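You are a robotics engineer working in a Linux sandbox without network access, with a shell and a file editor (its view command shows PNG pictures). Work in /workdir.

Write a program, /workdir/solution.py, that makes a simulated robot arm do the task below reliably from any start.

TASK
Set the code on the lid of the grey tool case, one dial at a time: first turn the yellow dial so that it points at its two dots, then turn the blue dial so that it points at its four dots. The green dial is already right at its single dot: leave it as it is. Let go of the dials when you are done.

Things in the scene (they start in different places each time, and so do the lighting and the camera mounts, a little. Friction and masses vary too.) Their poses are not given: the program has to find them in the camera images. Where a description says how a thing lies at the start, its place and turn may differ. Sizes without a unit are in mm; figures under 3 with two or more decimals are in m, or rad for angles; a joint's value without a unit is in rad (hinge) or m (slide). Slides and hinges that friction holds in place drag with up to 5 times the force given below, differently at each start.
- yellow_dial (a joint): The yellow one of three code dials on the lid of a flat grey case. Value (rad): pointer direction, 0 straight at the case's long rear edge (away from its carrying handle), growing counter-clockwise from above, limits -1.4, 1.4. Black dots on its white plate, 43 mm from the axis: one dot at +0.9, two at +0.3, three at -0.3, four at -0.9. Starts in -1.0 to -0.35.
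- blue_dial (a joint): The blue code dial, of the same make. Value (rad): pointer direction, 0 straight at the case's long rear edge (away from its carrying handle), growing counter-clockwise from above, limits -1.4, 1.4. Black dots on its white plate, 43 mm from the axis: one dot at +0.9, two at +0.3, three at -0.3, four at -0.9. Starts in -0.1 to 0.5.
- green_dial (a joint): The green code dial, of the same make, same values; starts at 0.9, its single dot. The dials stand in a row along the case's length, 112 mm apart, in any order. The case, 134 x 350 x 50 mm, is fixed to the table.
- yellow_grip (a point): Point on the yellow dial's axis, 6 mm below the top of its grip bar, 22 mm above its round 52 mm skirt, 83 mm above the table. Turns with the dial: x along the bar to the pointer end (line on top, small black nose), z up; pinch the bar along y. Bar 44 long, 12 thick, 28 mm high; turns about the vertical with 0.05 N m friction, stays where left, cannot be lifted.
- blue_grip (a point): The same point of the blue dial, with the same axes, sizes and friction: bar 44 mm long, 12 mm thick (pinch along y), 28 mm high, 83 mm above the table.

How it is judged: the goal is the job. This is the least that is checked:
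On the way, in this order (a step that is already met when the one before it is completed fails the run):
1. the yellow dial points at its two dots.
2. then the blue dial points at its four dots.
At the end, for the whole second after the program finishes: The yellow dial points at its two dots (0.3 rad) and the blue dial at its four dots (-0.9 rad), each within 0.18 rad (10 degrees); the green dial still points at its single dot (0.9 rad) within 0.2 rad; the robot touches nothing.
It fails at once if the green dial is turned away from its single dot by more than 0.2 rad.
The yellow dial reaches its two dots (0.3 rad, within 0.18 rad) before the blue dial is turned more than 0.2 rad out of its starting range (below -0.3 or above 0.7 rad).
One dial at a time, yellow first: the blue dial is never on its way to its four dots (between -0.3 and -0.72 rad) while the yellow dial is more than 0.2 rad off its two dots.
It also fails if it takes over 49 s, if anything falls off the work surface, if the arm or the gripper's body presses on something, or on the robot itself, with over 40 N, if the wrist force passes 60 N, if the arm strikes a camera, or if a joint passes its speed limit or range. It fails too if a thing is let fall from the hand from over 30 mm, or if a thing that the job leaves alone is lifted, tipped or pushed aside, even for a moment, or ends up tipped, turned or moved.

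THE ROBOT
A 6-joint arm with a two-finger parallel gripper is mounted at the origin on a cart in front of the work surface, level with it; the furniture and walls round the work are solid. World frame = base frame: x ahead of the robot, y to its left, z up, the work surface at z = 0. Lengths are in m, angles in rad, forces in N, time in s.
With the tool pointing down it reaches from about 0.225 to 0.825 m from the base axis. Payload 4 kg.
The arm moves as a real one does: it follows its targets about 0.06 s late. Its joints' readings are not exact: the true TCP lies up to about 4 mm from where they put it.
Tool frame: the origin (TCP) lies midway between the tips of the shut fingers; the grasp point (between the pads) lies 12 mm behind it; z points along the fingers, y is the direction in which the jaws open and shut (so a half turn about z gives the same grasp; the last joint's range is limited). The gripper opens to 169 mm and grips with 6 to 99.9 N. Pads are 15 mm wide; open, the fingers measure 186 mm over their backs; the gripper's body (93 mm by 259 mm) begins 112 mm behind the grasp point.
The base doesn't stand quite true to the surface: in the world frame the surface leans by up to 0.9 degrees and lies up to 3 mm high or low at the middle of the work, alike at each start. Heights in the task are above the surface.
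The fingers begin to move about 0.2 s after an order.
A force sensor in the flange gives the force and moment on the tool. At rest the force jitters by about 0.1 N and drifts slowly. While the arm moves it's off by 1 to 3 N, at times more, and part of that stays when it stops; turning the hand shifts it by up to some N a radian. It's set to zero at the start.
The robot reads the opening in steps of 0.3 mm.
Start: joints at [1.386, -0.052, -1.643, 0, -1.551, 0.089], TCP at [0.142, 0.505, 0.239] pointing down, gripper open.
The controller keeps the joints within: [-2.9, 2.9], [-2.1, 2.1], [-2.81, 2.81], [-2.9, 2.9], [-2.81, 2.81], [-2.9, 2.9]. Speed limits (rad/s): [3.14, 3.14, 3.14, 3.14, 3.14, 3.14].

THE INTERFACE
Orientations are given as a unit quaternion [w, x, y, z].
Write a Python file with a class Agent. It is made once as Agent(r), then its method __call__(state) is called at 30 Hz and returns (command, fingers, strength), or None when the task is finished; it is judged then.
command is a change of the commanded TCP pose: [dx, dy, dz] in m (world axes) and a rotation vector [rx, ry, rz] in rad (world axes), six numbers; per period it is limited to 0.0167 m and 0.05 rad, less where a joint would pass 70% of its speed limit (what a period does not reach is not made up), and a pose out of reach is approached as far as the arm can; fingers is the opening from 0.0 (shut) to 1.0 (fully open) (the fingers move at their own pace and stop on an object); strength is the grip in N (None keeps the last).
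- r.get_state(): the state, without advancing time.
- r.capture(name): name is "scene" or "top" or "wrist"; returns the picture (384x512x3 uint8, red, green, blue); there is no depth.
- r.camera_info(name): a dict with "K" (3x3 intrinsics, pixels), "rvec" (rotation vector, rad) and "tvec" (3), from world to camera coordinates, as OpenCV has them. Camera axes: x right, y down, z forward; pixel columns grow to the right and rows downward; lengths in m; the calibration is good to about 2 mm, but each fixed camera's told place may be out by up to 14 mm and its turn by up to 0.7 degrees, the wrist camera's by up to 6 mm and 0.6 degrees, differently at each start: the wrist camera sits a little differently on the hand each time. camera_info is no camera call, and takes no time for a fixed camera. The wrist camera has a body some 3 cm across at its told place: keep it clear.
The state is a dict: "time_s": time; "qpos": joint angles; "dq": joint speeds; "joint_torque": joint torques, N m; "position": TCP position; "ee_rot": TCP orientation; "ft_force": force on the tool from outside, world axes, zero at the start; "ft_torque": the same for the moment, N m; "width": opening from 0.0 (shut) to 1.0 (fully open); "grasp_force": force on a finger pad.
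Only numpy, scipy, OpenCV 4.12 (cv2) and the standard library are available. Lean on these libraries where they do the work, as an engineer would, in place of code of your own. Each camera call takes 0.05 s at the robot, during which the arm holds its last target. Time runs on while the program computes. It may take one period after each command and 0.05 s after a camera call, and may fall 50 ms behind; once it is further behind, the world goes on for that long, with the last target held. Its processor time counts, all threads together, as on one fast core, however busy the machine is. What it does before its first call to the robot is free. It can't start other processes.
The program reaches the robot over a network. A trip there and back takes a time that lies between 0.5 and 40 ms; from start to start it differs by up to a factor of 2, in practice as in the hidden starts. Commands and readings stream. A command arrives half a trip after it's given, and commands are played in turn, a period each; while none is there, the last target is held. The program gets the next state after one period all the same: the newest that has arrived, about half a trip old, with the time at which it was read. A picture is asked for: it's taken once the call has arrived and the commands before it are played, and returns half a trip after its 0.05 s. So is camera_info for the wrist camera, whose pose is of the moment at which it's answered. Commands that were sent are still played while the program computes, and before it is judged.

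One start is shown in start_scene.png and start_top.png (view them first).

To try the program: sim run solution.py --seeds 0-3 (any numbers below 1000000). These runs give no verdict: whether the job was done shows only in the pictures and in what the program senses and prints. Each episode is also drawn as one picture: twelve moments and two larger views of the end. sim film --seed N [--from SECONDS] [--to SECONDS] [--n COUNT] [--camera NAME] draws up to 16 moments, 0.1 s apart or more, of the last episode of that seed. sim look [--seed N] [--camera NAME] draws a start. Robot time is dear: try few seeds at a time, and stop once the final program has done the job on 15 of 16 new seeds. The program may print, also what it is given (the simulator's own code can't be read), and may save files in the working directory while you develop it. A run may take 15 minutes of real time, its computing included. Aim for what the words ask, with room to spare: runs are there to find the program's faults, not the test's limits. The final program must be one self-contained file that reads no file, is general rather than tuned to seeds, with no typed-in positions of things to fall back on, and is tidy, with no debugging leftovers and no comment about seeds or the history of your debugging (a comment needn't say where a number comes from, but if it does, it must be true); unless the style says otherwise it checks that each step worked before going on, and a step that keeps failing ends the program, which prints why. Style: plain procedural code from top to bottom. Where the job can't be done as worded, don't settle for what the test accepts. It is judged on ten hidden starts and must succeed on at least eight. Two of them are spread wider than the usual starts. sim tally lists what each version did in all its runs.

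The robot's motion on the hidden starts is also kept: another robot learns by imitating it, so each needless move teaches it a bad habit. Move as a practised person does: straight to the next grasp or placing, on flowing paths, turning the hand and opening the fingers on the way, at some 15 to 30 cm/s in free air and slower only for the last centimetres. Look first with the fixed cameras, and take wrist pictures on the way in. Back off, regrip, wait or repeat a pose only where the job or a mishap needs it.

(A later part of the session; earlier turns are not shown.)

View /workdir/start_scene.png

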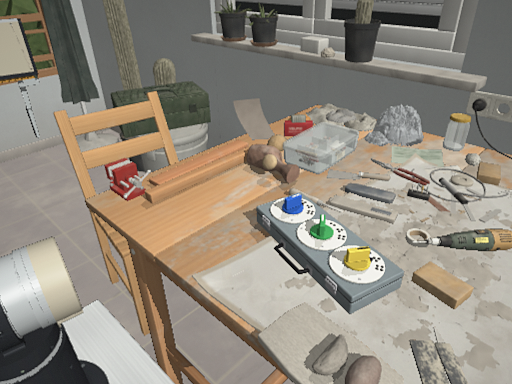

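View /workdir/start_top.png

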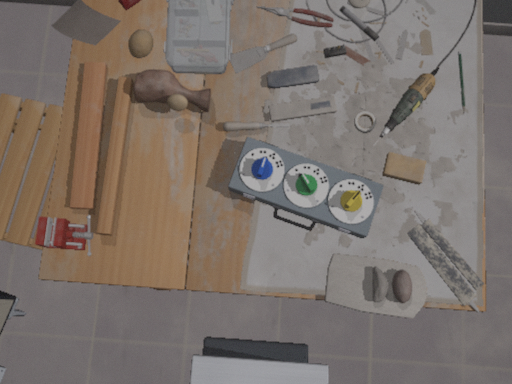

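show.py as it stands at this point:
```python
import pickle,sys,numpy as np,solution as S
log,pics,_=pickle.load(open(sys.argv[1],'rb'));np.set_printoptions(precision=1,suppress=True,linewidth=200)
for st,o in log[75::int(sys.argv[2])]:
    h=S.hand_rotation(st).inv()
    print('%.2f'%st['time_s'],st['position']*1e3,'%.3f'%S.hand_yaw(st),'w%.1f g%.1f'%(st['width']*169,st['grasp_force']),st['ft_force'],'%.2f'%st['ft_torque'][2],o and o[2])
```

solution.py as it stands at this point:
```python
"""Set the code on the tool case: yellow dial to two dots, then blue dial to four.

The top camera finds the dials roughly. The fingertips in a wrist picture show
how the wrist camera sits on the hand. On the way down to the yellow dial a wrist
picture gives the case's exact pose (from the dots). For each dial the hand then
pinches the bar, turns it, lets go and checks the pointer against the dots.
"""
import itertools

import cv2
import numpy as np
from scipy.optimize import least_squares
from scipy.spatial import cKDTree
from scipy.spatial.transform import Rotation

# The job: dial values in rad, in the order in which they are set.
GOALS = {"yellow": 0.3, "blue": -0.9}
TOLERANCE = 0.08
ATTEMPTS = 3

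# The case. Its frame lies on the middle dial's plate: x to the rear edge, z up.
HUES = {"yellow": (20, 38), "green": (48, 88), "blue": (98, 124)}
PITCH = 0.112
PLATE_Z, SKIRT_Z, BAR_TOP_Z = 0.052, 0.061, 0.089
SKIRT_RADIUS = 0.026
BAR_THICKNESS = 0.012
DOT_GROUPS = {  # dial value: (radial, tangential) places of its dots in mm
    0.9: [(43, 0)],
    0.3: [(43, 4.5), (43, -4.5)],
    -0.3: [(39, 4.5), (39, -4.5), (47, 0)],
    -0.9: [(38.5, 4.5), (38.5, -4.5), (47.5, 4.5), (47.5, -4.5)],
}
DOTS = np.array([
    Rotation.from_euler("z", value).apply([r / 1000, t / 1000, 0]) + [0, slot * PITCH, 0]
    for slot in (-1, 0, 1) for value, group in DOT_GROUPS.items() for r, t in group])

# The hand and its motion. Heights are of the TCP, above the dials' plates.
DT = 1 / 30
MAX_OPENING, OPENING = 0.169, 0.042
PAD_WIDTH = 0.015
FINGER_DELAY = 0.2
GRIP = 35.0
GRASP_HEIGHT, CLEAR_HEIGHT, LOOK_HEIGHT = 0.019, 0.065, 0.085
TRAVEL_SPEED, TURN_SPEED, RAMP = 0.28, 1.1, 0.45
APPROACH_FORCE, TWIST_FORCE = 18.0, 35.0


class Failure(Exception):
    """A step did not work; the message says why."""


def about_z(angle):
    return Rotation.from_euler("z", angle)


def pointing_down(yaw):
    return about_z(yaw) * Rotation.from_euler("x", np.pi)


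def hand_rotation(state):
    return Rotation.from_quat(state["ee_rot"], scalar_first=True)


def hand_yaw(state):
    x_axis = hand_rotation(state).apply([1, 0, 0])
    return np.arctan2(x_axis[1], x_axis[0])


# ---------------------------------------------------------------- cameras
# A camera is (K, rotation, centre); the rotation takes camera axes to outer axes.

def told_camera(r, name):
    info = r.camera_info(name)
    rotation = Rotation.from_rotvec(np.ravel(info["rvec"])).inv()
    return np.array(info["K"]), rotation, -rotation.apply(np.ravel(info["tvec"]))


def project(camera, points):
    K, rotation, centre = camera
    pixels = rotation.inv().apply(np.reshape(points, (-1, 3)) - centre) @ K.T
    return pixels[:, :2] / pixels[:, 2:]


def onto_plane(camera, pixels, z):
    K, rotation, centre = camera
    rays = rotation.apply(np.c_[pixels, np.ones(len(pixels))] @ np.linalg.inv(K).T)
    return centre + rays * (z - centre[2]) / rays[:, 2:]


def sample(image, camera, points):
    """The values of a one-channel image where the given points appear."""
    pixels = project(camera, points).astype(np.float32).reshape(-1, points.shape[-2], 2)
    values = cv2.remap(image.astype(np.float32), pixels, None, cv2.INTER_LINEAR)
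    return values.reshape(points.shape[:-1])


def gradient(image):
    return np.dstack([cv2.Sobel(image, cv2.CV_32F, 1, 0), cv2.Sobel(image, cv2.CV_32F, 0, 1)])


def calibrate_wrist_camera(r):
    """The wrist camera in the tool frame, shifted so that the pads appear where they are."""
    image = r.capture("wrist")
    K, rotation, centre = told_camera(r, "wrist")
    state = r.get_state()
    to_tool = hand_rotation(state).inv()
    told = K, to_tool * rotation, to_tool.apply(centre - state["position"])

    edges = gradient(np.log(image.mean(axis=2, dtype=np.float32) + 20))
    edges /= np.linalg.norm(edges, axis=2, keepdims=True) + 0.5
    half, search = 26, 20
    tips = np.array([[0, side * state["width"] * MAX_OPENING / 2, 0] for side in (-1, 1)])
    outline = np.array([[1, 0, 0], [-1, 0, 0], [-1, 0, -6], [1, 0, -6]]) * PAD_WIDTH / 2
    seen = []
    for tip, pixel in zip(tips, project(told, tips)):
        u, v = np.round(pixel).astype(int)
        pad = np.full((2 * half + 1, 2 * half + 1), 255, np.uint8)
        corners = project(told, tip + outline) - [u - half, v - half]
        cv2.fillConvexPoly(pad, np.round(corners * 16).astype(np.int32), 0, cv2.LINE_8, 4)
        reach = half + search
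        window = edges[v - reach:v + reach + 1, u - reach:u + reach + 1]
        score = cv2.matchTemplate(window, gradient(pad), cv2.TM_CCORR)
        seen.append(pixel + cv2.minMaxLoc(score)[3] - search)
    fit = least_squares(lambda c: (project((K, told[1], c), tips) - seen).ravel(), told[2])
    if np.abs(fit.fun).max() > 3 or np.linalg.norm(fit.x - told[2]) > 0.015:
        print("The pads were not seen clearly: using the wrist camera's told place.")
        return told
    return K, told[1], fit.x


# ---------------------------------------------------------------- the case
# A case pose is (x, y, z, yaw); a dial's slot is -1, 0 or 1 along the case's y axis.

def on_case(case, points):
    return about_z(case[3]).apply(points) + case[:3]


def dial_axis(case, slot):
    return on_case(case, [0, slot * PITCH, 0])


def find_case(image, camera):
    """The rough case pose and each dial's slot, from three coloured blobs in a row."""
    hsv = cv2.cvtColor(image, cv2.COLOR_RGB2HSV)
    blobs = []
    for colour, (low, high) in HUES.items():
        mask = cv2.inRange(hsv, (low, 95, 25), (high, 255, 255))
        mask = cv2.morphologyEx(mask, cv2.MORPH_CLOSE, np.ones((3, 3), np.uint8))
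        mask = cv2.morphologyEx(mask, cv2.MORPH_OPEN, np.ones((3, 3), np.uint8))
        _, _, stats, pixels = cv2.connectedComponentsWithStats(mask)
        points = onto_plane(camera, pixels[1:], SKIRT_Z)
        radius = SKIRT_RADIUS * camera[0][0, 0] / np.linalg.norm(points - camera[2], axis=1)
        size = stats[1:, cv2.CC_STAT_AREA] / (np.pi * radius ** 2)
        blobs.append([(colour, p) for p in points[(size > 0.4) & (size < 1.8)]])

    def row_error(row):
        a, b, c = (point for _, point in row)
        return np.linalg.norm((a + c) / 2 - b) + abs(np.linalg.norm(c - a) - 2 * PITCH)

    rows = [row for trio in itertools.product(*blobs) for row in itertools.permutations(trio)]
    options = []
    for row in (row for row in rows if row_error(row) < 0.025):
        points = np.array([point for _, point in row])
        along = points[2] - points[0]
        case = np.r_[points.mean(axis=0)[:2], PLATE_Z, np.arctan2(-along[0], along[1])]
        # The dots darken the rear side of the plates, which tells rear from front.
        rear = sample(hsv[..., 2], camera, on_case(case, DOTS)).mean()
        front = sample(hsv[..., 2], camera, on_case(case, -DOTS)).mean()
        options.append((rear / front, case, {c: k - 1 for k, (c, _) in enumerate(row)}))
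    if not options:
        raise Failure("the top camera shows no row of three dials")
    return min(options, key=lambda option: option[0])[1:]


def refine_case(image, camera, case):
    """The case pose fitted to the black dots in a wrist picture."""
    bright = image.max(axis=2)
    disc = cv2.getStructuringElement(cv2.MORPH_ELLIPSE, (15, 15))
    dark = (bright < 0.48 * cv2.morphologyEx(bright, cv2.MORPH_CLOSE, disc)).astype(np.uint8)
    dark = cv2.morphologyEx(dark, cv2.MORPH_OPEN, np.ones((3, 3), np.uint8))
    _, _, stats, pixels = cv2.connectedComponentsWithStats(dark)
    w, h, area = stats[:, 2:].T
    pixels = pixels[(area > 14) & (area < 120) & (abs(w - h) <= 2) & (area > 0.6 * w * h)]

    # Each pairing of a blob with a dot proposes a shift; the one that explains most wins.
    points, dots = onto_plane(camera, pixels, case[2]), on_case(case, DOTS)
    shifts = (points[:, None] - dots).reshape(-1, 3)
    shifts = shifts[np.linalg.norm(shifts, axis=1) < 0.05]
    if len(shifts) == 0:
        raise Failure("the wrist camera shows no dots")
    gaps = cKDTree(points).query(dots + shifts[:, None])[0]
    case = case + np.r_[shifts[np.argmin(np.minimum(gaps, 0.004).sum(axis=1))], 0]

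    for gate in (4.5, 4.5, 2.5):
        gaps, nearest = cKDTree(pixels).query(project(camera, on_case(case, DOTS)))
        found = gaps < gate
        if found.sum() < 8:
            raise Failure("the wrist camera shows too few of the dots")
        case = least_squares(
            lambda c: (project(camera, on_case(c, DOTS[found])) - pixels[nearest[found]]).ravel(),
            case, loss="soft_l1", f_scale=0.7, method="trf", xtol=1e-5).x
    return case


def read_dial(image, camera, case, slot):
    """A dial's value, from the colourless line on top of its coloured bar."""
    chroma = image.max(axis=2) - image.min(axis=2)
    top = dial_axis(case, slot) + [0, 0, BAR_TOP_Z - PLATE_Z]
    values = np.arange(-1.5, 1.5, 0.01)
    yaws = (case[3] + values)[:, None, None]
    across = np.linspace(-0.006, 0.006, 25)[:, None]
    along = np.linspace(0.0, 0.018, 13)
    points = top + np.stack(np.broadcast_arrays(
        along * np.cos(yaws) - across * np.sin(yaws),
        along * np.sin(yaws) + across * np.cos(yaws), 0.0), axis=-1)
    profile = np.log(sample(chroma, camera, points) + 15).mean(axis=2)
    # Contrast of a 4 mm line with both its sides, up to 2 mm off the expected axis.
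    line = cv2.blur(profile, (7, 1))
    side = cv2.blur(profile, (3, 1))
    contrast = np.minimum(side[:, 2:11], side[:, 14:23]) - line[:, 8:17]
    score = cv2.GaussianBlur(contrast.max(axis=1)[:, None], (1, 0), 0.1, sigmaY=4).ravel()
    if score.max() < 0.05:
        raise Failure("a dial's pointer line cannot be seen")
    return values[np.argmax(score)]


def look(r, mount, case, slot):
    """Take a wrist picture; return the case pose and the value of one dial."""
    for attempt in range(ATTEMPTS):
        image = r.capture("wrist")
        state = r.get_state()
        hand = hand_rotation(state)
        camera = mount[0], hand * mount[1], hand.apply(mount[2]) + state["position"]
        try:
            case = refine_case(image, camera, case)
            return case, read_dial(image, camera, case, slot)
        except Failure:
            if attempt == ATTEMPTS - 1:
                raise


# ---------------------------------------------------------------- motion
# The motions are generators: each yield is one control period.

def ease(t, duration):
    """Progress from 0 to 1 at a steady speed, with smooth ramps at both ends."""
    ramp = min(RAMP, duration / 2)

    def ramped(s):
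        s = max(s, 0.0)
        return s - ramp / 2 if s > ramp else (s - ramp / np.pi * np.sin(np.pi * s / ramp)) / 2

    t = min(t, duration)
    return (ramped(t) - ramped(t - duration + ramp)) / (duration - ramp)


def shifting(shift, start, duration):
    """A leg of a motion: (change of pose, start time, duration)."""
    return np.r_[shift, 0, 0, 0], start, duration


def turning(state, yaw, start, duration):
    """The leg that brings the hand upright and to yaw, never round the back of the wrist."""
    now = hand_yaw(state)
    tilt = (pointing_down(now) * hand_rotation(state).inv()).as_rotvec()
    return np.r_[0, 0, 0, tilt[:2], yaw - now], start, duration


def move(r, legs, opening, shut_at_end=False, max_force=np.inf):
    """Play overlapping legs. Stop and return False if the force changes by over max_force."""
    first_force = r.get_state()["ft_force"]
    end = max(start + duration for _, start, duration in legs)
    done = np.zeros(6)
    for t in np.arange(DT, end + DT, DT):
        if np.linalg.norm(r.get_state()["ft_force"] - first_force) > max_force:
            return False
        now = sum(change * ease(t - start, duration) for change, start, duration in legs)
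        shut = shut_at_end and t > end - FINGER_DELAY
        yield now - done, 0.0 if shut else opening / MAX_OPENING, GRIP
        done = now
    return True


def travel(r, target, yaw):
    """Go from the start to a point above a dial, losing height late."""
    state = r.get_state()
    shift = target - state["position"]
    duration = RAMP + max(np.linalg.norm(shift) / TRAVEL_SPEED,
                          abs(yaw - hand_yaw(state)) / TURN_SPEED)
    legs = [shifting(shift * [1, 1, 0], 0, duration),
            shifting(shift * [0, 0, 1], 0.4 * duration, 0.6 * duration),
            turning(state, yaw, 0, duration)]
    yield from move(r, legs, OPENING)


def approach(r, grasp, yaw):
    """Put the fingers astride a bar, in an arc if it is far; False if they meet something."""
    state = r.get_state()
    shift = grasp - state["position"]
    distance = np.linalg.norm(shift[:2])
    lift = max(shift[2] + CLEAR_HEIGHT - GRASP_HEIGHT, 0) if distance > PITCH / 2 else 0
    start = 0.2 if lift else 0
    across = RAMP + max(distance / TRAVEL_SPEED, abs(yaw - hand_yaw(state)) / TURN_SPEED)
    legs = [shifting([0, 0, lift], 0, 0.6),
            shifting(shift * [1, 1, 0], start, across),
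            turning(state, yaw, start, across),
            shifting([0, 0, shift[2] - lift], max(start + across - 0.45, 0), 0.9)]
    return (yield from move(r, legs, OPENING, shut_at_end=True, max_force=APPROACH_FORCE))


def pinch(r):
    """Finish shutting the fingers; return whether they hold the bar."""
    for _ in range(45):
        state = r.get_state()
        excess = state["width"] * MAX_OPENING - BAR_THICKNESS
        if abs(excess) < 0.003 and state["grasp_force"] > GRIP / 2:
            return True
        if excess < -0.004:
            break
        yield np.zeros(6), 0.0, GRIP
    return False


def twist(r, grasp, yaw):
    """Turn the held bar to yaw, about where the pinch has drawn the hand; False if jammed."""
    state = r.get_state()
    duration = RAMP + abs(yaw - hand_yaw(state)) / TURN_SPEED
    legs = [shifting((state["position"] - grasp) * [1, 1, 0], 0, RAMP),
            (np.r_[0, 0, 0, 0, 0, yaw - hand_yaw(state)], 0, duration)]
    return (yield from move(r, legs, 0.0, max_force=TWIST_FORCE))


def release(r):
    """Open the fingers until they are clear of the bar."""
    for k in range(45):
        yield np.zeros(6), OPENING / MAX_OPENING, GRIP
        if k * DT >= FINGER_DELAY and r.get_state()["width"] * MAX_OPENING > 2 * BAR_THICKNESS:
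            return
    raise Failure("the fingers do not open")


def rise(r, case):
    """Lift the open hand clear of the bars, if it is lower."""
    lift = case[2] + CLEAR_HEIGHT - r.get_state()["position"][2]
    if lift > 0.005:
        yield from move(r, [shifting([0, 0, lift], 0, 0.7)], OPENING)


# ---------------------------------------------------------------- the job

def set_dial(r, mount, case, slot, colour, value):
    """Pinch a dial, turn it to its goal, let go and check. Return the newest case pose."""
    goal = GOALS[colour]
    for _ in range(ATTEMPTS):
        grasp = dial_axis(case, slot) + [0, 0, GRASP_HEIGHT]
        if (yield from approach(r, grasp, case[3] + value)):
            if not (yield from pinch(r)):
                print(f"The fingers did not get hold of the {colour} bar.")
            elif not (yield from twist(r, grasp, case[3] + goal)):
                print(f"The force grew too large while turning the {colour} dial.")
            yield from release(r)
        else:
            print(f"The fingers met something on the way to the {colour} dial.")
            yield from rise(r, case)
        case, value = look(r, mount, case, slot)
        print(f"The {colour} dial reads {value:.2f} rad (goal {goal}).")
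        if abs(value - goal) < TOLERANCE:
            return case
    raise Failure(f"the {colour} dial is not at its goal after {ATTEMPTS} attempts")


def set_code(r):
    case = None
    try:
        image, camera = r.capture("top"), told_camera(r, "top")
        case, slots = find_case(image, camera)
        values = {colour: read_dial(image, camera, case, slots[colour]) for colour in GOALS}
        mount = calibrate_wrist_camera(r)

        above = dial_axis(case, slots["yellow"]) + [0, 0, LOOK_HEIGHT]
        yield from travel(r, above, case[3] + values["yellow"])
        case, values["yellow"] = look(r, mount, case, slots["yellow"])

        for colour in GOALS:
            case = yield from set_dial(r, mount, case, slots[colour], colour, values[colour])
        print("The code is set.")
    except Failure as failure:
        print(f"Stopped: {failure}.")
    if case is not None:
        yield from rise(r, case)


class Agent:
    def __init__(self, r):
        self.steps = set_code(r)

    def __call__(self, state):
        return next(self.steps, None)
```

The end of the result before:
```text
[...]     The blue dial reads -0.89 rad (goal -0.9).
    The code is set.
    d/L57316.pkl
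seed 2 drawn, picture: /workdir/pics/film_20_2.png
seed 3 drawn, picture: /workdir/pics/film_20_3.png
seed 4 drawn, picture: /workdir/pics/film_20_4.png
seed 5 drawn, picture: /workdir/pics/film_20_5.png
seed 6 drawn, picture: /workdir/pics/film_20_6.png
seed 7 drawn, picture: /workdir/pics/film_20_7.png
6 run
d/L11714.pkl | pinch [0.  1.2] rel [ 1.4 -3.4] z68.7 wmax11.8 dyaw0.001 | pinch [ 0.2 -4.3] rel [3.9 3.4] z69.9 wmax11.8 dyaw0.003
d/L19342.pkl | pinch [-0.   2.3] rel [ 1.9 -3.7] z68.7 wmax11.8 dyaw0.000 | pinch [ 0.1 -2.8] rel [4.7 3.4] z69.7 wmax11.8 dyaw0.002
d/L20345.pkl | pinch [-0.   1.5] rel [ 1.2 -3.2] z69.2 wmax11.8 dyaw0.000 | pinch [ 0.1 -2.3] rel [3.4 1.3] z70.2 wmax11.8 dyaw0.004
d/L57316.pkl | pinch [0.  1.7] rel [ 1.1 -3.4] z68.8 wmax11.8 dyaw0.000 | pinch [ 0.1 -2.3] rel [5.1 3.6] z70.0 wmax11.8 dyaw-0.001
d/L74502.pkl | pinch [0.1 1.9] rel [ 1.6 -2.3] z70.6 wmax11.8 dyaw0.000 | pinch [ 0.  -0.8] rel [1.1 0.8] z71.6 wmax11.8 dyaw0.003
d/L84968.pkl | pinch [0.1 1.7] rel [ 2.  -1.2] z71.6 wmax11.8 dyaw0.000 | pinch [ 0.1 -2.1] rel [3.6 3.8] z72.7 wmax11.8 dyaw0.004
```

```bash
cd /workdir; python3 show.py d/L57316.pkl 2 | tail -n +18
```

```bash
cd /workdir; cat > v8.py <<'E'
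import pickle,sys,cv2,numpy as np
o=[]
for f in sys.argv[1:]:
    log,pics,_=pickle.load(open(f,'rb'))
    o.append(np.hstack([cv2.resize(p[1][110:310,150:370],None,fx=2,fy=2,interpolation=cv2.INTER_CUBIC) for p in pics[2:5]]))
cv2.imwrite('z.png',np.vstack(o)[...,::-1])
E
python3 v8.py d/L57316.pkl d/L11714.pkl d/L84968.pkl
```

View /workdir/z.png

```text
3.95 [538.6  10.7  69.9] -0.948 w41.9 g0.0 [-2.9 -4.1 -0.2] -0.04 35.0
4.02 [538.8  10.7  68.8] -0.948 w41.6 g0.0 [-2.4 -3.5 -0.2] -0.07 35.0
4.08 [539.1  10.8  68.8] -0.948 w31.7 g0.0 [-2.6 -3.5  0.4] -0.03 35.0
4.15 [539.1  10.8  68.8] -0.948 w16.6 g0.0 [-2.8 -3.4  0.5] -0.07 35.0
4.22 [537.7   9.8  68.8] -0.948 w11.8 g34.9 [-7.3 -6.9  3.6] -0.09 35.0
4.28 [537.7   9.8  68.7] -0.948 w11.8 g34.9 [-7.5 -6.9  7.2] -0.10 35.0
4.35 [537.7   9.8  68.7] -0.945 w11.8 g34.9 [-7.6 -6.7  6.8] -0.18 35.0
4.42 [537.7   9.8  68.7] -0.931 w11.8 g34.9 [-7.3 -7.   7. ] -0.19 35.0
4.48 [537.7   9.8  68.7] -0.903 w11.8 g34.9 [-7.4 -6.6  6.4] -0.20 35.0
4.55 [537.6   9.7  68.7] -0.859 w11.8 g34.9 [-7.6 -6.3  8.3] -0.20 35.0
4.62 [537.6   9.7  68.7] -0.801 w11.8 g34.9 [-7.8 -6.2  7.5] -0.19 35.0
4.68 [537.5   9.6  68.7] -0.732 w11.8 g35.0 [-7.1 -6.4  8. ] -0.18 35.0
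4.75 [537.5   9.6  68.7] -0.660 w11.8 g35.0 [-8.  -6.3  8.4] -0.18 35.0
4.82 [537.4   9.5  68.7] -0.586 w11.8 g35.0 [-8.4 -6.2  9.3] -0.18 35.0
4.88 [537.4   9.4  68.7] -0.513 w11.8 g35.0 [-7.9 -6.8  8.7] -0.20 35.0
4.95 [537.4   9.3  68.7] -0.439 w11.8 g35.0 [-7.6 -6.6  8.9] -0.19 35.0
5.02 [537.3   9.3  68.7] -0.366 w11.8 g35.0 [-7.6 -6.2  9.5] -0.18 35.0
5.08 [537.3   9.2  68.7] -0.293 w11.8 g34.9 [-7.6 -5.6  9.3] -0.18 35.0
5.15 [537.3   9.1  68.7] -0.223 w11.8 g34.9 [-7.  -6.9  8.5] -0.16 35.0
5.22 [537.2   9.   68.7] -0.162 w11.8 g34.9 [-7.3 -6.8  8.8] -0.15 35.0
5.28 [537.2   9.   68.7] -0.114 w11.8 g34.9 [-7.7 -6.4  8.6] -0.15 35.0
5.35 [537.2   9.   68.7] -0.083 w11.8 g34.9 [-7.3 -6.7  8.3] -0.14 35.0
5.42 [537.2   8.9  68.7] -0.067 w11.8 g34.9 [-6.8 -5.8  8.6] -0.15 35.0
5.48 [537.2   8.9  68.7] -0.062 w11.8 g34.9 [-6.9 -5.8  8.3] -0.14 35.0
5.55 [537.2   8.9  68.7] -0.061 w11.8 g34.9 [-6.9 -5.7  8.5] -0.15 35.0
5.62 [537.2   8.9  68.7] -0.060 w11.8 g34.9 [-6.9 -5.8  8.6] -0.14 35.0
5.68 [537.3   9.   68.7] -0.060 w12.2 g4.1 [-6.8 -6.6  4.3] -0.10 35.0
5.75 [538.2  11.6  68.3] -0.059 w22.1 g0.0 [-0.6 -2.8  0.4] -0.00 35.0
5.89 [538.5  12.4  68.2] -0.058 w40.6 g0.0 [-0.5 -2.8  0.2] -0.02 35.0
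5.96 [538.4  11.4  68.2] -0.060 w41.6 g0.0 [-1.  -3.1 -0.1] -0.03 35.0
6.03 [538.5  10.5  68.6] -0.062 w41.9 g0.0 [-0.2 -3.6 -0.3] -0.04 35.0
6.09 [537.9  10.4  70.9] -0.062 w41.9 g0.0 [-0.5 -3.5 -2.4] -0.03 35.0
6.16 [536.4  10.2  77.9] -0.062 w41.9 g0.0 [-0.2 -2.9 -1.6] -0.01 35.0
6.22 [536.7  10.5  88.2] -0.062 w41.9 g0.0 [-1.8 -4.2 -0.3] -0.03 35.0
6.29 [539.   13.4  99.5] -0.060 w41.9 g0.0 [-2.7 -4.6  1.7] -0.05 35.0
6.36 [542.4  19.9 109. ] -0.055 w41.9 g0.0 [-2.  -4.4  1.4] -0.03 35.0
6.42 [547.1  30.6 115.6] -0.045 w41.9 g0.0 [-1.  -4.4  2.3] -0.03 35.0
6.49 [552.6  44.8 117.9] -0.031 w41.9 g0.0 [-1.1 -3.2  1.9] -0.03 35.0
6.56 [558.6  61.4 118.1] -0.015 w41.9 g0.0 [-1.2 -3.2  0.6] -0.03 35.0
6.62 [565.   78.9 117.9] 0.001 w41.9 g0.0 [ 0.4 -4.7  1. ] -0.04 35.0
6.69 [571.5  96.6 117.8] 0.018 w41.9 g0.0 [-0.6 -3.2 -0.6] -0.00 35.0
6.76 [578.1 114.2 117.7] 0.035 w41.9 g0.0 [-0.4 -4.8  0.1] -0.03 35.0
6.83 [584.7 131.7 117.7] 0.052 w41.9 g0.0 [-0.9 -4.2 -0.1] -0.04 35.0
6.89 [591.2 149.2 117.8] 0.068 w41.9 g0.0 [-0.3 -3.3 -0.5] -0.03 35.0
6.96 [597.8 166.7 117.7] 0.085 w41.9 g0.0 [-1.7 -3.7  0.9] -0.02 35.0
7.03 [604.2 183.5 117.3] 0.101 w41.9 g0.0 [-0.5 -2.3  1.2] 0.00 35.0
7.09 [609.9 199.4 116. ] 0.117 w41.9 g0.0 [-0.5  0.4  1. ] -0.02 35.0
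7.16 [613.1 209.4 113.1] 0.130 w41.9 g0.0 [-0.  -1.6  1. ] -0.02 35.0
7.22 [614.8 215.1 108.2] 0.137 w41.9 g0.0 [-0.1 -1.7  1.6] -0.04 35.0
7.29 [615.9 217.4 102.5] 0.137 w41.9 g0.0 [ 0.  -2.1  0.6] -0.01 35.0
7.36 [617.6 218.1  96.7] 0.136 w41.9 g0.0 [ 1.4 -1.7  0.4] -0.03 35.0
7.42 [617.5 217.6  89.7] 0.135 w41.9 g0.0 [-0.  -2.9  0.1] -0.01 35.0
7.49 [616.8 216.4  82.8] 0.134 w41.9 g0.0 [ 0.  -2.7 -0.2] -0.02 35.0
7.56 [616.  214.9  77.1] 0.132 w41.9 g0.0 [ 0.2 -4.2 -0.3] -0.02 35.0
7.62 [616.  214.9  73.1] 0.132 w41.9 g0.0 [ 0.4 -2.1 -0.5] -0.04 35.0
7.69 [616.1 214.9  70.9] 0.132 w41.9 g0.0 [-0.1 -2.2 -0.2] -0.02 35.0
7.76 [616.3 215.   70.1] 0.132 w41.6 g0.0 [-0.4 -2.8  0.3] -0.01 35.0
7.83 [616.4 215.1  70. ] 0.132 w31.7 g0.0 [-0.1 -2.3  0.3] -0.03 35.0
7.89 [616.5 215.1  70. ] 0.132 w16.6 g1.6 [-0.1 -3.8  1. ] -0.03 35.0
7.96 [616.2 217.4  70. ] 0.130 w11.8 g35.0 [-1.1 -1.   0.2] -0.03 35.0
8.03 [616.2 217.5  70. ] 0.130 w11.8 g35.0 [ 0.2 -3.2  0.6] -0.04 35.0
8.09 [616.2 217.4  70. ] 0.130 w11.8 g35.0 [-0.1 -2.6  0.4] -0.02 35.0
8.16 [616.2 217.4  70. ] 0.120 w11.8 g35.0 [-0.6 -1.9  1.4] 0.09 35.0
8.22 [616.2 217.5  70. ] 0.092 w11.8 g35.0 [-0.4 -1.   2.6] 0.10 35.0
8.29 [616.2 217.6  70. ] 0.049 w11.8 g35.0 [-1.2 -0.8  3. ] 0.11 35.0
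8.36 [616.3 217.8  70. ] -0.010 w11.8 g35.0 [-1.   0.5  3. ] 0.10 35.0
8.43 [616.3 218.   70. ] -0.078 w11.8 g35.0 [-2.6  1.8  4.3] 0.11 35.0
8.49 [616.3 218.2  70. ] -0.151 w11.8 g35.0 [-2.7  2.   4.8] 0.11 35.0
8.56 [616.4 218.4  70. ] -0.224 w11.8 g35.0 [-2.5  2.6  5.2] 0.12 35.0
8.62 [616.4 218.6  70. ] -0.297 w11.8 g35.0 [-3.4  3.   6.2] 0.10 35.0
8.69 [616.5 218.9  70. ] -0.371 w11.8 g35.0 [-3.4  3.   6. ] 0.10 35.0
8.76 [616.6 219.1  70. ] -0.444 w11.8 g35.0 [-3.3  3.1  6.5] 0.11 35.0
8.82 [616.7 219.3  70. ] -0.518 w11.8 g35.1 [-2.6  4.5  5.5] 0.11 35.0
8.89 [616.8 219.5  70. ] -0.591 w11.8 g35.1 [-2.3  4.3  5.3] 0.09 35.0
8.96 [616.9 219.7  70. ] -0.664 w11.8 g35.1 [-1.9  5.5  6. ] 0.11 35.0
9.03 [617.1 219.8  70. ] -0.737 w11.8 g35.1 [-1.9  5.6  5.2] 0.09 35.0
9.09 [617.2 220.   70. ] -0.811 w11.8 g35.1 [-1.5  5.7  4.6] 0.10 35.0
9.16 [617.4 220.1  70. ] -0.884 w11.8 g35.1 [-0.2  6.1  4.5] 0.11 35.0
9.22 [617.6 220.3  70. ] -0.957 w11.8 g35.1 [-0.6  6.5  4. ] 0.11 35.0
9.29 [617.8 220.4  70. ] -1.030 w11.8 g35.1 [-0.4  6.3  3.8] 0.08 35.0
9.36 [618.  220.5  70. ] -1.099 w11.8 g35.1 [-0.3  6.7  3.7] 0.10 35.0
9.43 [618.1 220.6  70. ] -1.159 w11.8 g35.1 [0.1 7.  3.4] 0.10 35.0
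9.49 [618.3 220.7  70. ] -1.204 w11.8 g35.1 [0.4 7.3 4.1] 0.07 35.0
9.56 [618.4 220.7  70. ] -1.234 w11.8 g35.1 [0.9 8.  3.4] 0.07 35.0
9.62 [618.4 220.7  70. ] -1.248 w11.8 g35.0 [0.5 7.8 3.6] 0.07 35.0
9.69 [618.4 220.7  70. ] -1.253 w11.8 g35.0 [0.7 7.5 3.7] 0.08 35.0
9.76 [618.4 220.7  70. ] -1.254 w11.8 g35.0 [0.5 7.3 3.5] 0.07 35.0
9.82 [618.4 220.7  70. ] -1.254 w11.8 g35.0 [0.8 7.4 3.7] 0.07 35.0
9.89 [618.5 220.8  70. ] -1.254 w12.2 g6.0 [0.8 8.  1. ] 0.02 35.0
9.96 [616.1 217.2  69.6] -1.256 w22.1 g0.0 [-7.2 -5.3  1.2] -0.04 35.0
10.10 [616.6 214.7  69.7] -1.260 w40.6 g0.0 [-3.6 -2.9  0. ] -0.05 35.0
10.17 [616.5 214.6  69.7] -1.260 w41.6 g0.0 [-3.1 -3.3 -0.2] -0.05 35.0
10.23 [616.  214.4  69.7] -1.260 w41.9 g0.0 [-3.  -2.6 -0.4] -0.05 35.0
10.30 [614.6 213.8  69.9] -1.260 w41.9 g0.0 [-3.2 -3.  -1.3] -0.05 35.0
10.37 [613.8 213.4  73.2] -1.260 w41.9 g0.0 [-4.4 -3.5 -1.9] -0.07 35.0
10.43 [614.2 213.6  80.4] -1.260 w41.9 g0.0 [-3.2 -3.5 -0.8] -0.04 35.0
10.50 [615.1 214.   89.6] -1.260 w41.9 g0.0 [-3.3 -4.1  0.1] -0.08 35.0
10.57 [615.8 214.3  98.9] -1.260 w41.9 g0.0 [-3.5 -3.6  1.3] -0.07 35.0
10.63 [616.4 214.5 106.5] -1.260 w41.9 g0.0 [-4.3 -3.7  1.8] -0.06 35.0
10.70 [616.7 214.6 111.4] -1.260 w41.9 g0.0 [-4.1 -3.3  1. ] -0.07 35.0
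10.77 [616.7 214.6 113.6] -1.260 w41.9 g0.0 [-3.6 -3.8  0.7] -0.07 None
```

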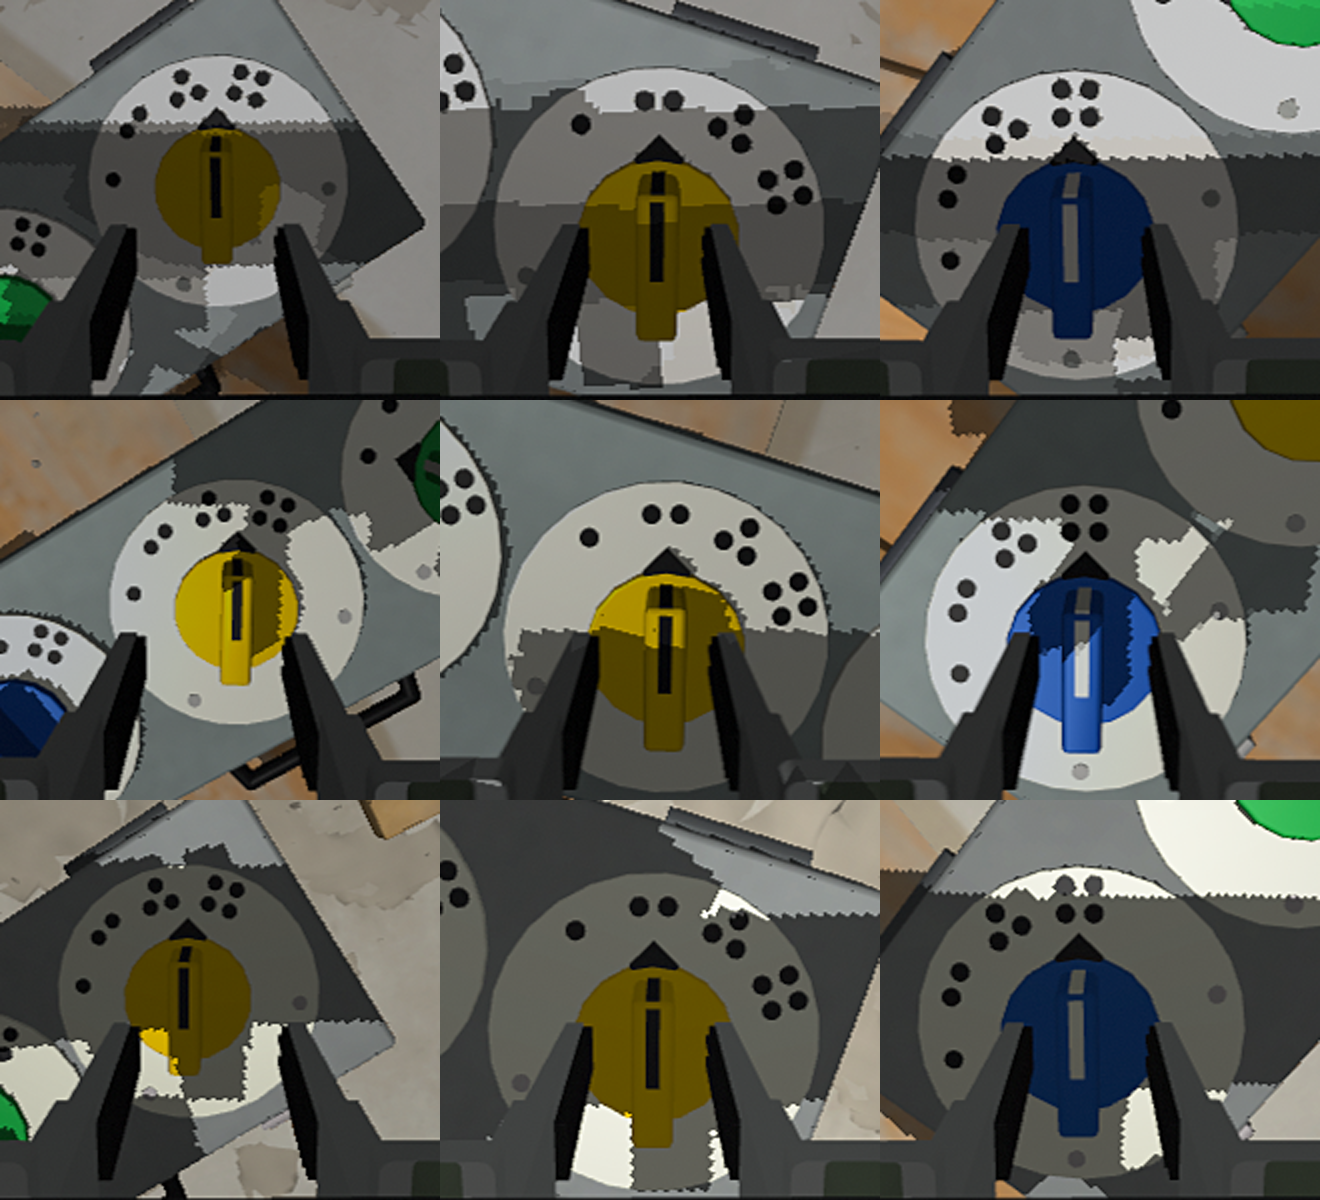

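```bash
cd /workdir; python3 - <<'E'
s=open('solution.py').read()
def rep(a,b):
    global s
    assert a in s,a
    s=s.replace(a,b)
a=s.index('def refine_case');b=s.index('    # Each pairing')
s=s[:a]+'''def dark_spots(image):
    """Centres of small round dark blobs, at several contrasts to allow for shadow and glare."""
    bright = image.max(axis=2)
    disc = cv2.getStructuringElement(cv2.MORPH_ELLIPSE, (15, 15))
    ratio = bright / (cv2.morphologyEx(bright, cv2.MORPH_CLOSE, disc) + np.float32(1))
    spots = []
    for level in (0.35, 0.5, 0.7):
        dark = cv2.morphologyEx(np.uint8(ratio < level), cv2.MORPH_OPEN, np.ones((3, 3), np.uint8))
        _, _, stats, pixels = cv2.connectedComponentsWithStats(dark)
        w, h, area = stats[:, 2:].T
        spots.append(pixels[(area > 14) & (area < 120) & (abs(w - h) <= 2) & (area > 0.6 * w * h)])
    return np.vstack(spots)


def refine_case(image, camera, case):
    """The case pose fitted to the black dots in a wrist picture."""
    pixels = dark_spots(image)
    if len(pixels) < MIN_DOTS:
        raise Failure("the wrist camera shows too few of the dots")

'''+s[b:]
rep('''    shifts = shifts[np.linalg.norm(shifts, axis=1) < 0.05]
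    if len(shifts) == 0:
        raise Failure("the wrist camera shows no dots")
    gaps = cKDTree(points).query(dots + shifts[:, None])[0]
''','''    shifts = shifts[np.linalg.norm(shifts, axis=1) < 0.05]
    shifts = np.unique(np.vstack([shifts.round(3), np.zeros(3)]), axis=0)
    gaps = cKDTree(points).query(dots + shifts[:, None], distance_upper_bound=0.004)[0]
''')
rep("found.sum() < 8","found.sum() < MIN_DOTS")
rep("\n\n# The hand and its motion.","\nMIN_DOTS = 8\n\n# The hand and its motion.")
rep('case, loss="soft_l1", f_scale=0.7, method="trf", xtol=1e-5).x','case, loss="soft_l1", ftol=1e-3).x')
rep("# The motions are generators: each yield is one control period.","""# The motions are generators: each yield is one control period. `aim` is the commanded
# TCP position, which move() keeps up to date; unlike the reading it does not spring.""")
rep("def move(r, legs,","def move(r, aim, legs,")
rep("        done = now\n    return True","        aim += (now - done)[:3]\n        done = now\n    return True")
rep("def travel(r, target, yaw):","def travel(r, aim, target, yaw):")
rep('shift = target - state["position"]','shift = target - aim')
rep("def approach(r, grasp, yaw):","def approach(r, aim, grasp, yaw):")
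rep('shift = grasp - state["position"]','shift = grasp - aim')
rep("move(r, legs,","move(r, aim, legs,")
rep("def twist(r, grasp, yaw):","def twist(r, aim, yaw):")
rep('(state["position"] - grasp)','(state["position"] - aim)')
rep("def rise(r, case):","def rise(r, aim, case):")
rep('CLEAR_HEIGHT - r.get_state()["position"][2]','CLEAR_HEIGHT - aim[2]')
rep("move(r, [shifting","move(r, aim, [shifting")
rep("def set_dial(r, mount,","def set_dial(r, aim, mount,")
rep("approach(r, grasp,","approach(r, aim, grasp,")
rep("twist(r, grasp,","twist(r, aim,")
rep("rise(r, case)","rise(r, aim, case)")
rep("set_dial(r, mount,","set_dial(r, aim, mount,")
rep("travel(r, above,","travel(r, aim, above,")
rep("    case = None\n","    case, aim = None, np.array(r.get_state()[\"position\"])\n")
rep('''slots["yellow"])

        for''','''slots["yellow"])
        aim[:] = r.get_state()["position"]

        for''')
open('solution.py','w').write(s)
E
cat > marg.py <<'E'
import pickle,glob,time,numpy as np,cv2,re
src=open('solution.py').read().replace("    if score.max() < 0.05","    G['s']=score.max()\n    if score.max() < 0.05").replace("        if found.sum()","        G['n']=found.sum()\n        if found.sum()")
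import types;S=types.ModuleType('S');S.G={};exec(src,S.__dict__)
from scipy.spatial.transform import Rotation as R
P=[pickle.load(open(f,'rb')) for f in sorted(glob.glob('d/p*.pkl'))]
rng=np.random.default_rng(0)
def pert(im):
    g=rng.uniform(.5,1.6)*rng.uniform(.88,1.12,3);return np.clip(im*g+rng.normal(0,3,im.shape),0,255).astype(np.uint8),g
class Rb:
    def __init__(s,p,i):s.p=p;s.i=i
    def capture(s,n):return s.p[1]
    def camera_info(s,n):return s.i if n=='top' else P[0]['wrist_i']
    def get_state(s):return s.p[2]
for f in sorted(glob.glob('d/L*')):
    log,pics,ti=pickle.load(open(f,'rb'));cam=S.told_camera(Rb(0,ti),'top');top=pics[0][1]
    case,sl=S.find_case(top,cam);out=f+' %s '%case.round(2);v={}
    for c in('yellow','blue'): v[c]=S.read_dial(top,cam,case,sl[c]);out+='%.2f(%.2f) '%(v[c],S.G['s'])
    m=S.calibrate_wrist_camera(Rb(pics[1],ti))
    for k in range(10):
        im,g=pert(top)
        try:
            c2,s2=S.find_case(im,cam);assert s2==sl and np.abs(c2-case).max()<.03,'case'
            for c in v: assert abs(S.read_dial(im,cam,c2,sl[c])-v[c])<.12,c
        except Exception as e: print('   TOP',g.round(2),e)
        im,g=pert(pics[1][1]);m2=S.calibrate_wrist_camera(Rb((0,im,pics[1][2]),ti))
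        if np.abs(m2[2]-m[2]).max()>.0025: print('   PAD',g.round(2),m2[2]-m[2])
    for p,c in zip(pics[2:],('yellow','yellow','blue')):
        h=S.hand_rotation(p[2]);wc=m[0],h*m[1],h.apply(m[2])+p[2]['position'];t=time.time()
        c0=case;case=S.refine_case(p[1],wc,case);val=S.read_dial(p[1],wc,case,sl[c]);out+='| n%d %.2f(%.2f) %dms'%(S.G['n'],val,S.G['s'],1e3*(time.time()-t))
        for k in range(5):
            im,g=pert(p[1])
            try:
                c2=S.refine_case(im,wc,case+rng.uniform(-1,1,4)*[.028,.028,.01,.04]);assert np.abs(c2-case)[:3].max()<.002,c2-case
                assert abs(S.read_dial(im,wc,c2,sl[c])-val)<.04,'val'
            except Exception as e: print('   WR',g.round(2),e)
    print(out)
E
python3 marg.py
```

```text
   TOP [1.5  1.29 1.39] the top camera shows no row of three dials
   WR [1.07 0.96 0.91] [0.000458   0.00103346 0.0023186  0.00014711]
   WR [1.08 1.09 1.15] [-0.00160953  0.0037493   0.00761728  0.02532604]
   WR [0.55 0.49 0.59] [0.00028922 0.00420735 0.0077575  0.01082497]
d/L11714.pkl [ 0.56  0.05  0.05 -0.06] -0.54(0.36) 0.17(0.73) | n30 -0.54(1.82) 51ms| n30 0.28(1.64) 45ms| n20 -0.90(1.58) 49ms
   TOP [0.97 1.18 1.12] the top camera shows no row of three dials
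   TOP [1.13 1.02 1.04] the top camera shows no row of three dials
   TOP [1.7  1.49 1.53] the top camera shows no row of three dials
   TOP [0.71 0.86 0.81] the top camera shows no row of three dials
   WR [1.18 1.16 1.15] [-0.00314768  0.00245034 -0.0060753  -0.02369739]
   WR [1.46 1.4  1.41] [-0.0019201   0.0037266   0.00725279  0.02527957]
d/L19342.pkl [ 0.55  0.09  0.05 -0.03] -0.87(0.44) 0.41(0.58) | n29 -0.86(1.53) 49ms| n30 0.30(1.78) 45ms| n20 -0.89(1.36) 35ms
   WR [0.96 0.99 0.93] [ 0.00293968  0.00203955 -0.01166616  0.0367386 ]
   WR [0.88 1.08 0.92] [-0.00178632  0.00380323  0.00756047  0.02560366]
   WR [0.74 0.75 0.8 ] [-0.00254432 -0.001159    0.00446871  0.01980358]
   WR [0.5  0.53 0.52] [-0.00279945 -0.00110497  0.00403874  0.02174774]
   WR [0.9  0.91 0.84] [-0.00079413 -0.00065825  0.00314651  0.00621433]
   WR [0.95 1.11 1.04] [-0.00097    -0.00054086  0.00258407  0.00764146]
d/L20345.pkl [ 0.51  0.12  0.05 -0.11] -0.70(0.44) 0.31(0.61) | n29 -0.68(1.64) 44ms| n30 0.29(1.85) 33ms| n11 -0.90(1.02) 45ms
   TOP [1.13 0.9  1.03] the top camera shows no row of three dials
   WR [0.53 0.52 0.48] [ 0.00015362 -0.00494334  0.01296688 -0.04771293]
   WR [1.23 1.08 1.23] [ 0.00041827 -0.00448084  0.01157931 -0.04971837]
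d/L57316.pkl [ 0.58  0.11  0.05 -0.36] -0.61(0.54) 0.50(0.67) | n20 -0.59(1.29) 51ms| n20 0.30(1.51) 51ms| n20 -0.89(1.16) 49ms
   TOP [0.98 1.21 1.1 ] the top camera shows no row of three dials
d/L74502.pkl [ 0.55 -0.06  0.05 -0.19] -0.38(0.48) 0.01(0.65) | n24 -0.40(1.72) 51ms| n20 0.30(1.59) 46ms| n18 -0.89(1.18) 49ms
   TOP [1.39 1.12 1.3 ] the top camera shows no row of three dials
d/L84968.pkl [ 0.54 -0.1   0.05  0.16] -0.57(0.50) 0.31(0.78) | n21 -0.58(1.32) 51ms| n20 0.30(1.62) 49ms| n18 -0.90(1.04) 48ms
```

```bash
cd /workdir; python3 - <<'E'
s=open('solution.py').read()
def rep(a,b):
    global s
    assert a in s,a
    s=s.replace(a,b)
rep('{"yellow": (20, 38), "green": (48, 88), "blue": (98, 124)}','{"yellow": (16, 45), "green": (48, 90), "blue": (96, 128)}')
a=s.index('def find_case');b=s.index('    def row_error')
s=s[:a]+'''def dial_blobs(hsv, camera, colour):
    """Places of dial-sized blobs of a colour, at several saturations to allow for the light."""
    low, high = HUES[colour]
    places = []
    for saturation in (55, 80, 110):
        mask = cv2.inRange(hsv, (low, saturation, 20), (high, 255, 255))
        mask = cv2.morphologyEx(mask, cv2.MORPH_OPEN, np.ones((2, 2), np.uint8), anchor=(0, 0))
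        mask = cv2.morphologyEx(mask, cv2.MORPH_CLOSE, np.ones((3, 3), np.uint8))
        _, _, stats, pixels = cv2.connectedComponentsWithStats(mask)
        points = onto_plane(camera, pixels[1:], SKIRT_Z)
        radius = SKIRT_RADIUS * camera[0][0, 0] / np.linalg.norm(points - camera[2], axis=1)
        size = stats[1:, cv2.CC_STAT_AREA] / (np.pi * radius ** 2)
        compact = stats[1:, 2:4].max(axis=1) < 3 * radius
        places += [(colour, point) for point in points[(size > 0.5) & compact]]
    return places


def find_case(image, camera):
    """The rough case pose and each dial's slot, from three coloured blobs in a row."""
    hsv = cv2.cvtColor(cv2.blur(image, (3, 3)), cv2.COLOR_RGB2HSV)
    bright = image.max(axis=2).astype(np.float32)
    blobs = [dial_blobs(hsv, camera, colour) for colour in HUES]

'''+s[b:]
rep("        mask = cv2.morphologyEx(mask, cv2.MORPH_OPEN, np.ones((2, 2), np.uint8), anchor=(0, 0))\n","")
rep("sample(hsv[..., 2],","sample(bright,")
rep("def refine_case(image, camera, case):\n    \"\"\"The case pose fitted to the black dots in a wrist picture.","def refine_case(image, camera, case, slot):\n    \"\"\"The case pose fitted to the dots in a wrist picture: first one dial's, then all.")
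rep("    points, dots = onto_plane(camera, pixels, case[2]), on_case(case, DOTS)","    near = DOTS.reshape(3, -1, 3)[slot + 1]\n    points, dots = onto_plane(camera, pixels, case[2]), on_case(case, near)")
rep('''    for gate in (4.5, 4.5, 2.5):
        gaps, nearest = cKDTree(pixels).query(project(camera, on_case(case, DOTS)))''','''    for model, gate in ((near, 4.5), (DOTS, 4.0), (DOTS, 2.5)):
        gaps, nearest = cKDTree(pixels).query(project(camera, on_case(case, model)))''')
rep("on_case(c, DOTS[found])) - pixels[nearest[found]]).ravel(),","on_case(c, model[found])) - pixels[nearest[found]]).ravel(),")
rep('case, loss="soft_l1", ftol=1e-3).x','case, loss="soft_l1", ftol=1e-4).x')
rep("MIN_DOTS = 8","MIN_DOTS = 6")
rep("refine_case(image, camera, case)","refine_case(image, camera, case, slot)")
open('solution.py','w').write(s)
s=open('marg.py').read()
rep("refine_case(p[1],wc,case)","refine_case(p[1],wc,case,sl[c])");rep(".01,.04]);",".01,.04],sl[c]);")
rep("top=pics[0][1]\n    case,sl=S.find_case(top,cam);out=f+' %s '%case.round(2)","top=pics[0][1]\n    t=time.time();case,sl=S.find_case(top,cam);out=f+' %s %dms '%(case.round(3),1e3*(time.time()-t))")
rep("range(10)","range(30)");rep("range(5)","range(15)")
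open('marg.py','w').write(s)
E
python3 marg.py
```

```text
d/L11714.pkl [ 0.559  0.054  0.052 -0.061] 50ms -0.55(0.36) 0.18(0.75) | n30 -0.54(1.82) 52ms| n30 0.28(1.64) 48ms| n20 -0.90(1.57) 47ms
d/L19342.pkl [ 0.547  0.088  0.052 -0.025] 37ms -0.88(0.44) 0.41(0.58) | n29 -0.86(1.53) 64ms| n30 0.30(1.78) 41ms| n20 -0.89(1.36) 50ms
   WR [1.53 1.51 1.47] [ 0.00078774  0.00078575 -0.0033036  -0.00613706]
d/L20345.pkl [ 0.513  0.115  0.052 -0.111] 42ms -0.70(0.44) 0.30(0.61) | n29 -0.68(1.64) 42ms| n30 0.29(1.85) 53ms| n10 -0.91(1.04) 46ms
d/L57316.pkl [ 0.581  0.114  0.052 -0.362] 44ms -0.60(0.54) 0.51(0.67) | n20 -0.59(1.29) 47ms| n20 0.30(1.51) 37ms| n20 -0.89(1.17) 40ms
d/L74502.pkl [ 0.547 -0.062  0.052 -0.186] 39ms -0.38(0.48) 0.01(0.65) | n24 -0.40(1.72) 48ms| n20 0.30(1.59) 44ms| n18 -0.89(1.18) 44ms
   TOP [0.62 0.63 0.52] blue
   TOP [1.06 0.92 0.88] blue
   TOP [0.65 0.58 0.55] blue
   TOP [0.59 0.54 0.51] blue
   TOP [0.9  0.91 0.8 ] blue
   TOP [1.29 1.13 1.05] blue
   TOP [1.27 1.13 1.1 ] blue
   TOP [0.66 0.6  0.54] blue
   TOP [0.9  0.73 0.74] blue
   TOP [1.17 1.15 0.96] blue
d/L84968.pkl [ 0.54  -0.095  0.052  0.155] 44ms -0.57(0.51) 0.31(0.79) | n21 -0.58(1.32) 56ms| n20 0.30(1.62) 39ms| n18 -0.90(1.04) 44ms
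```

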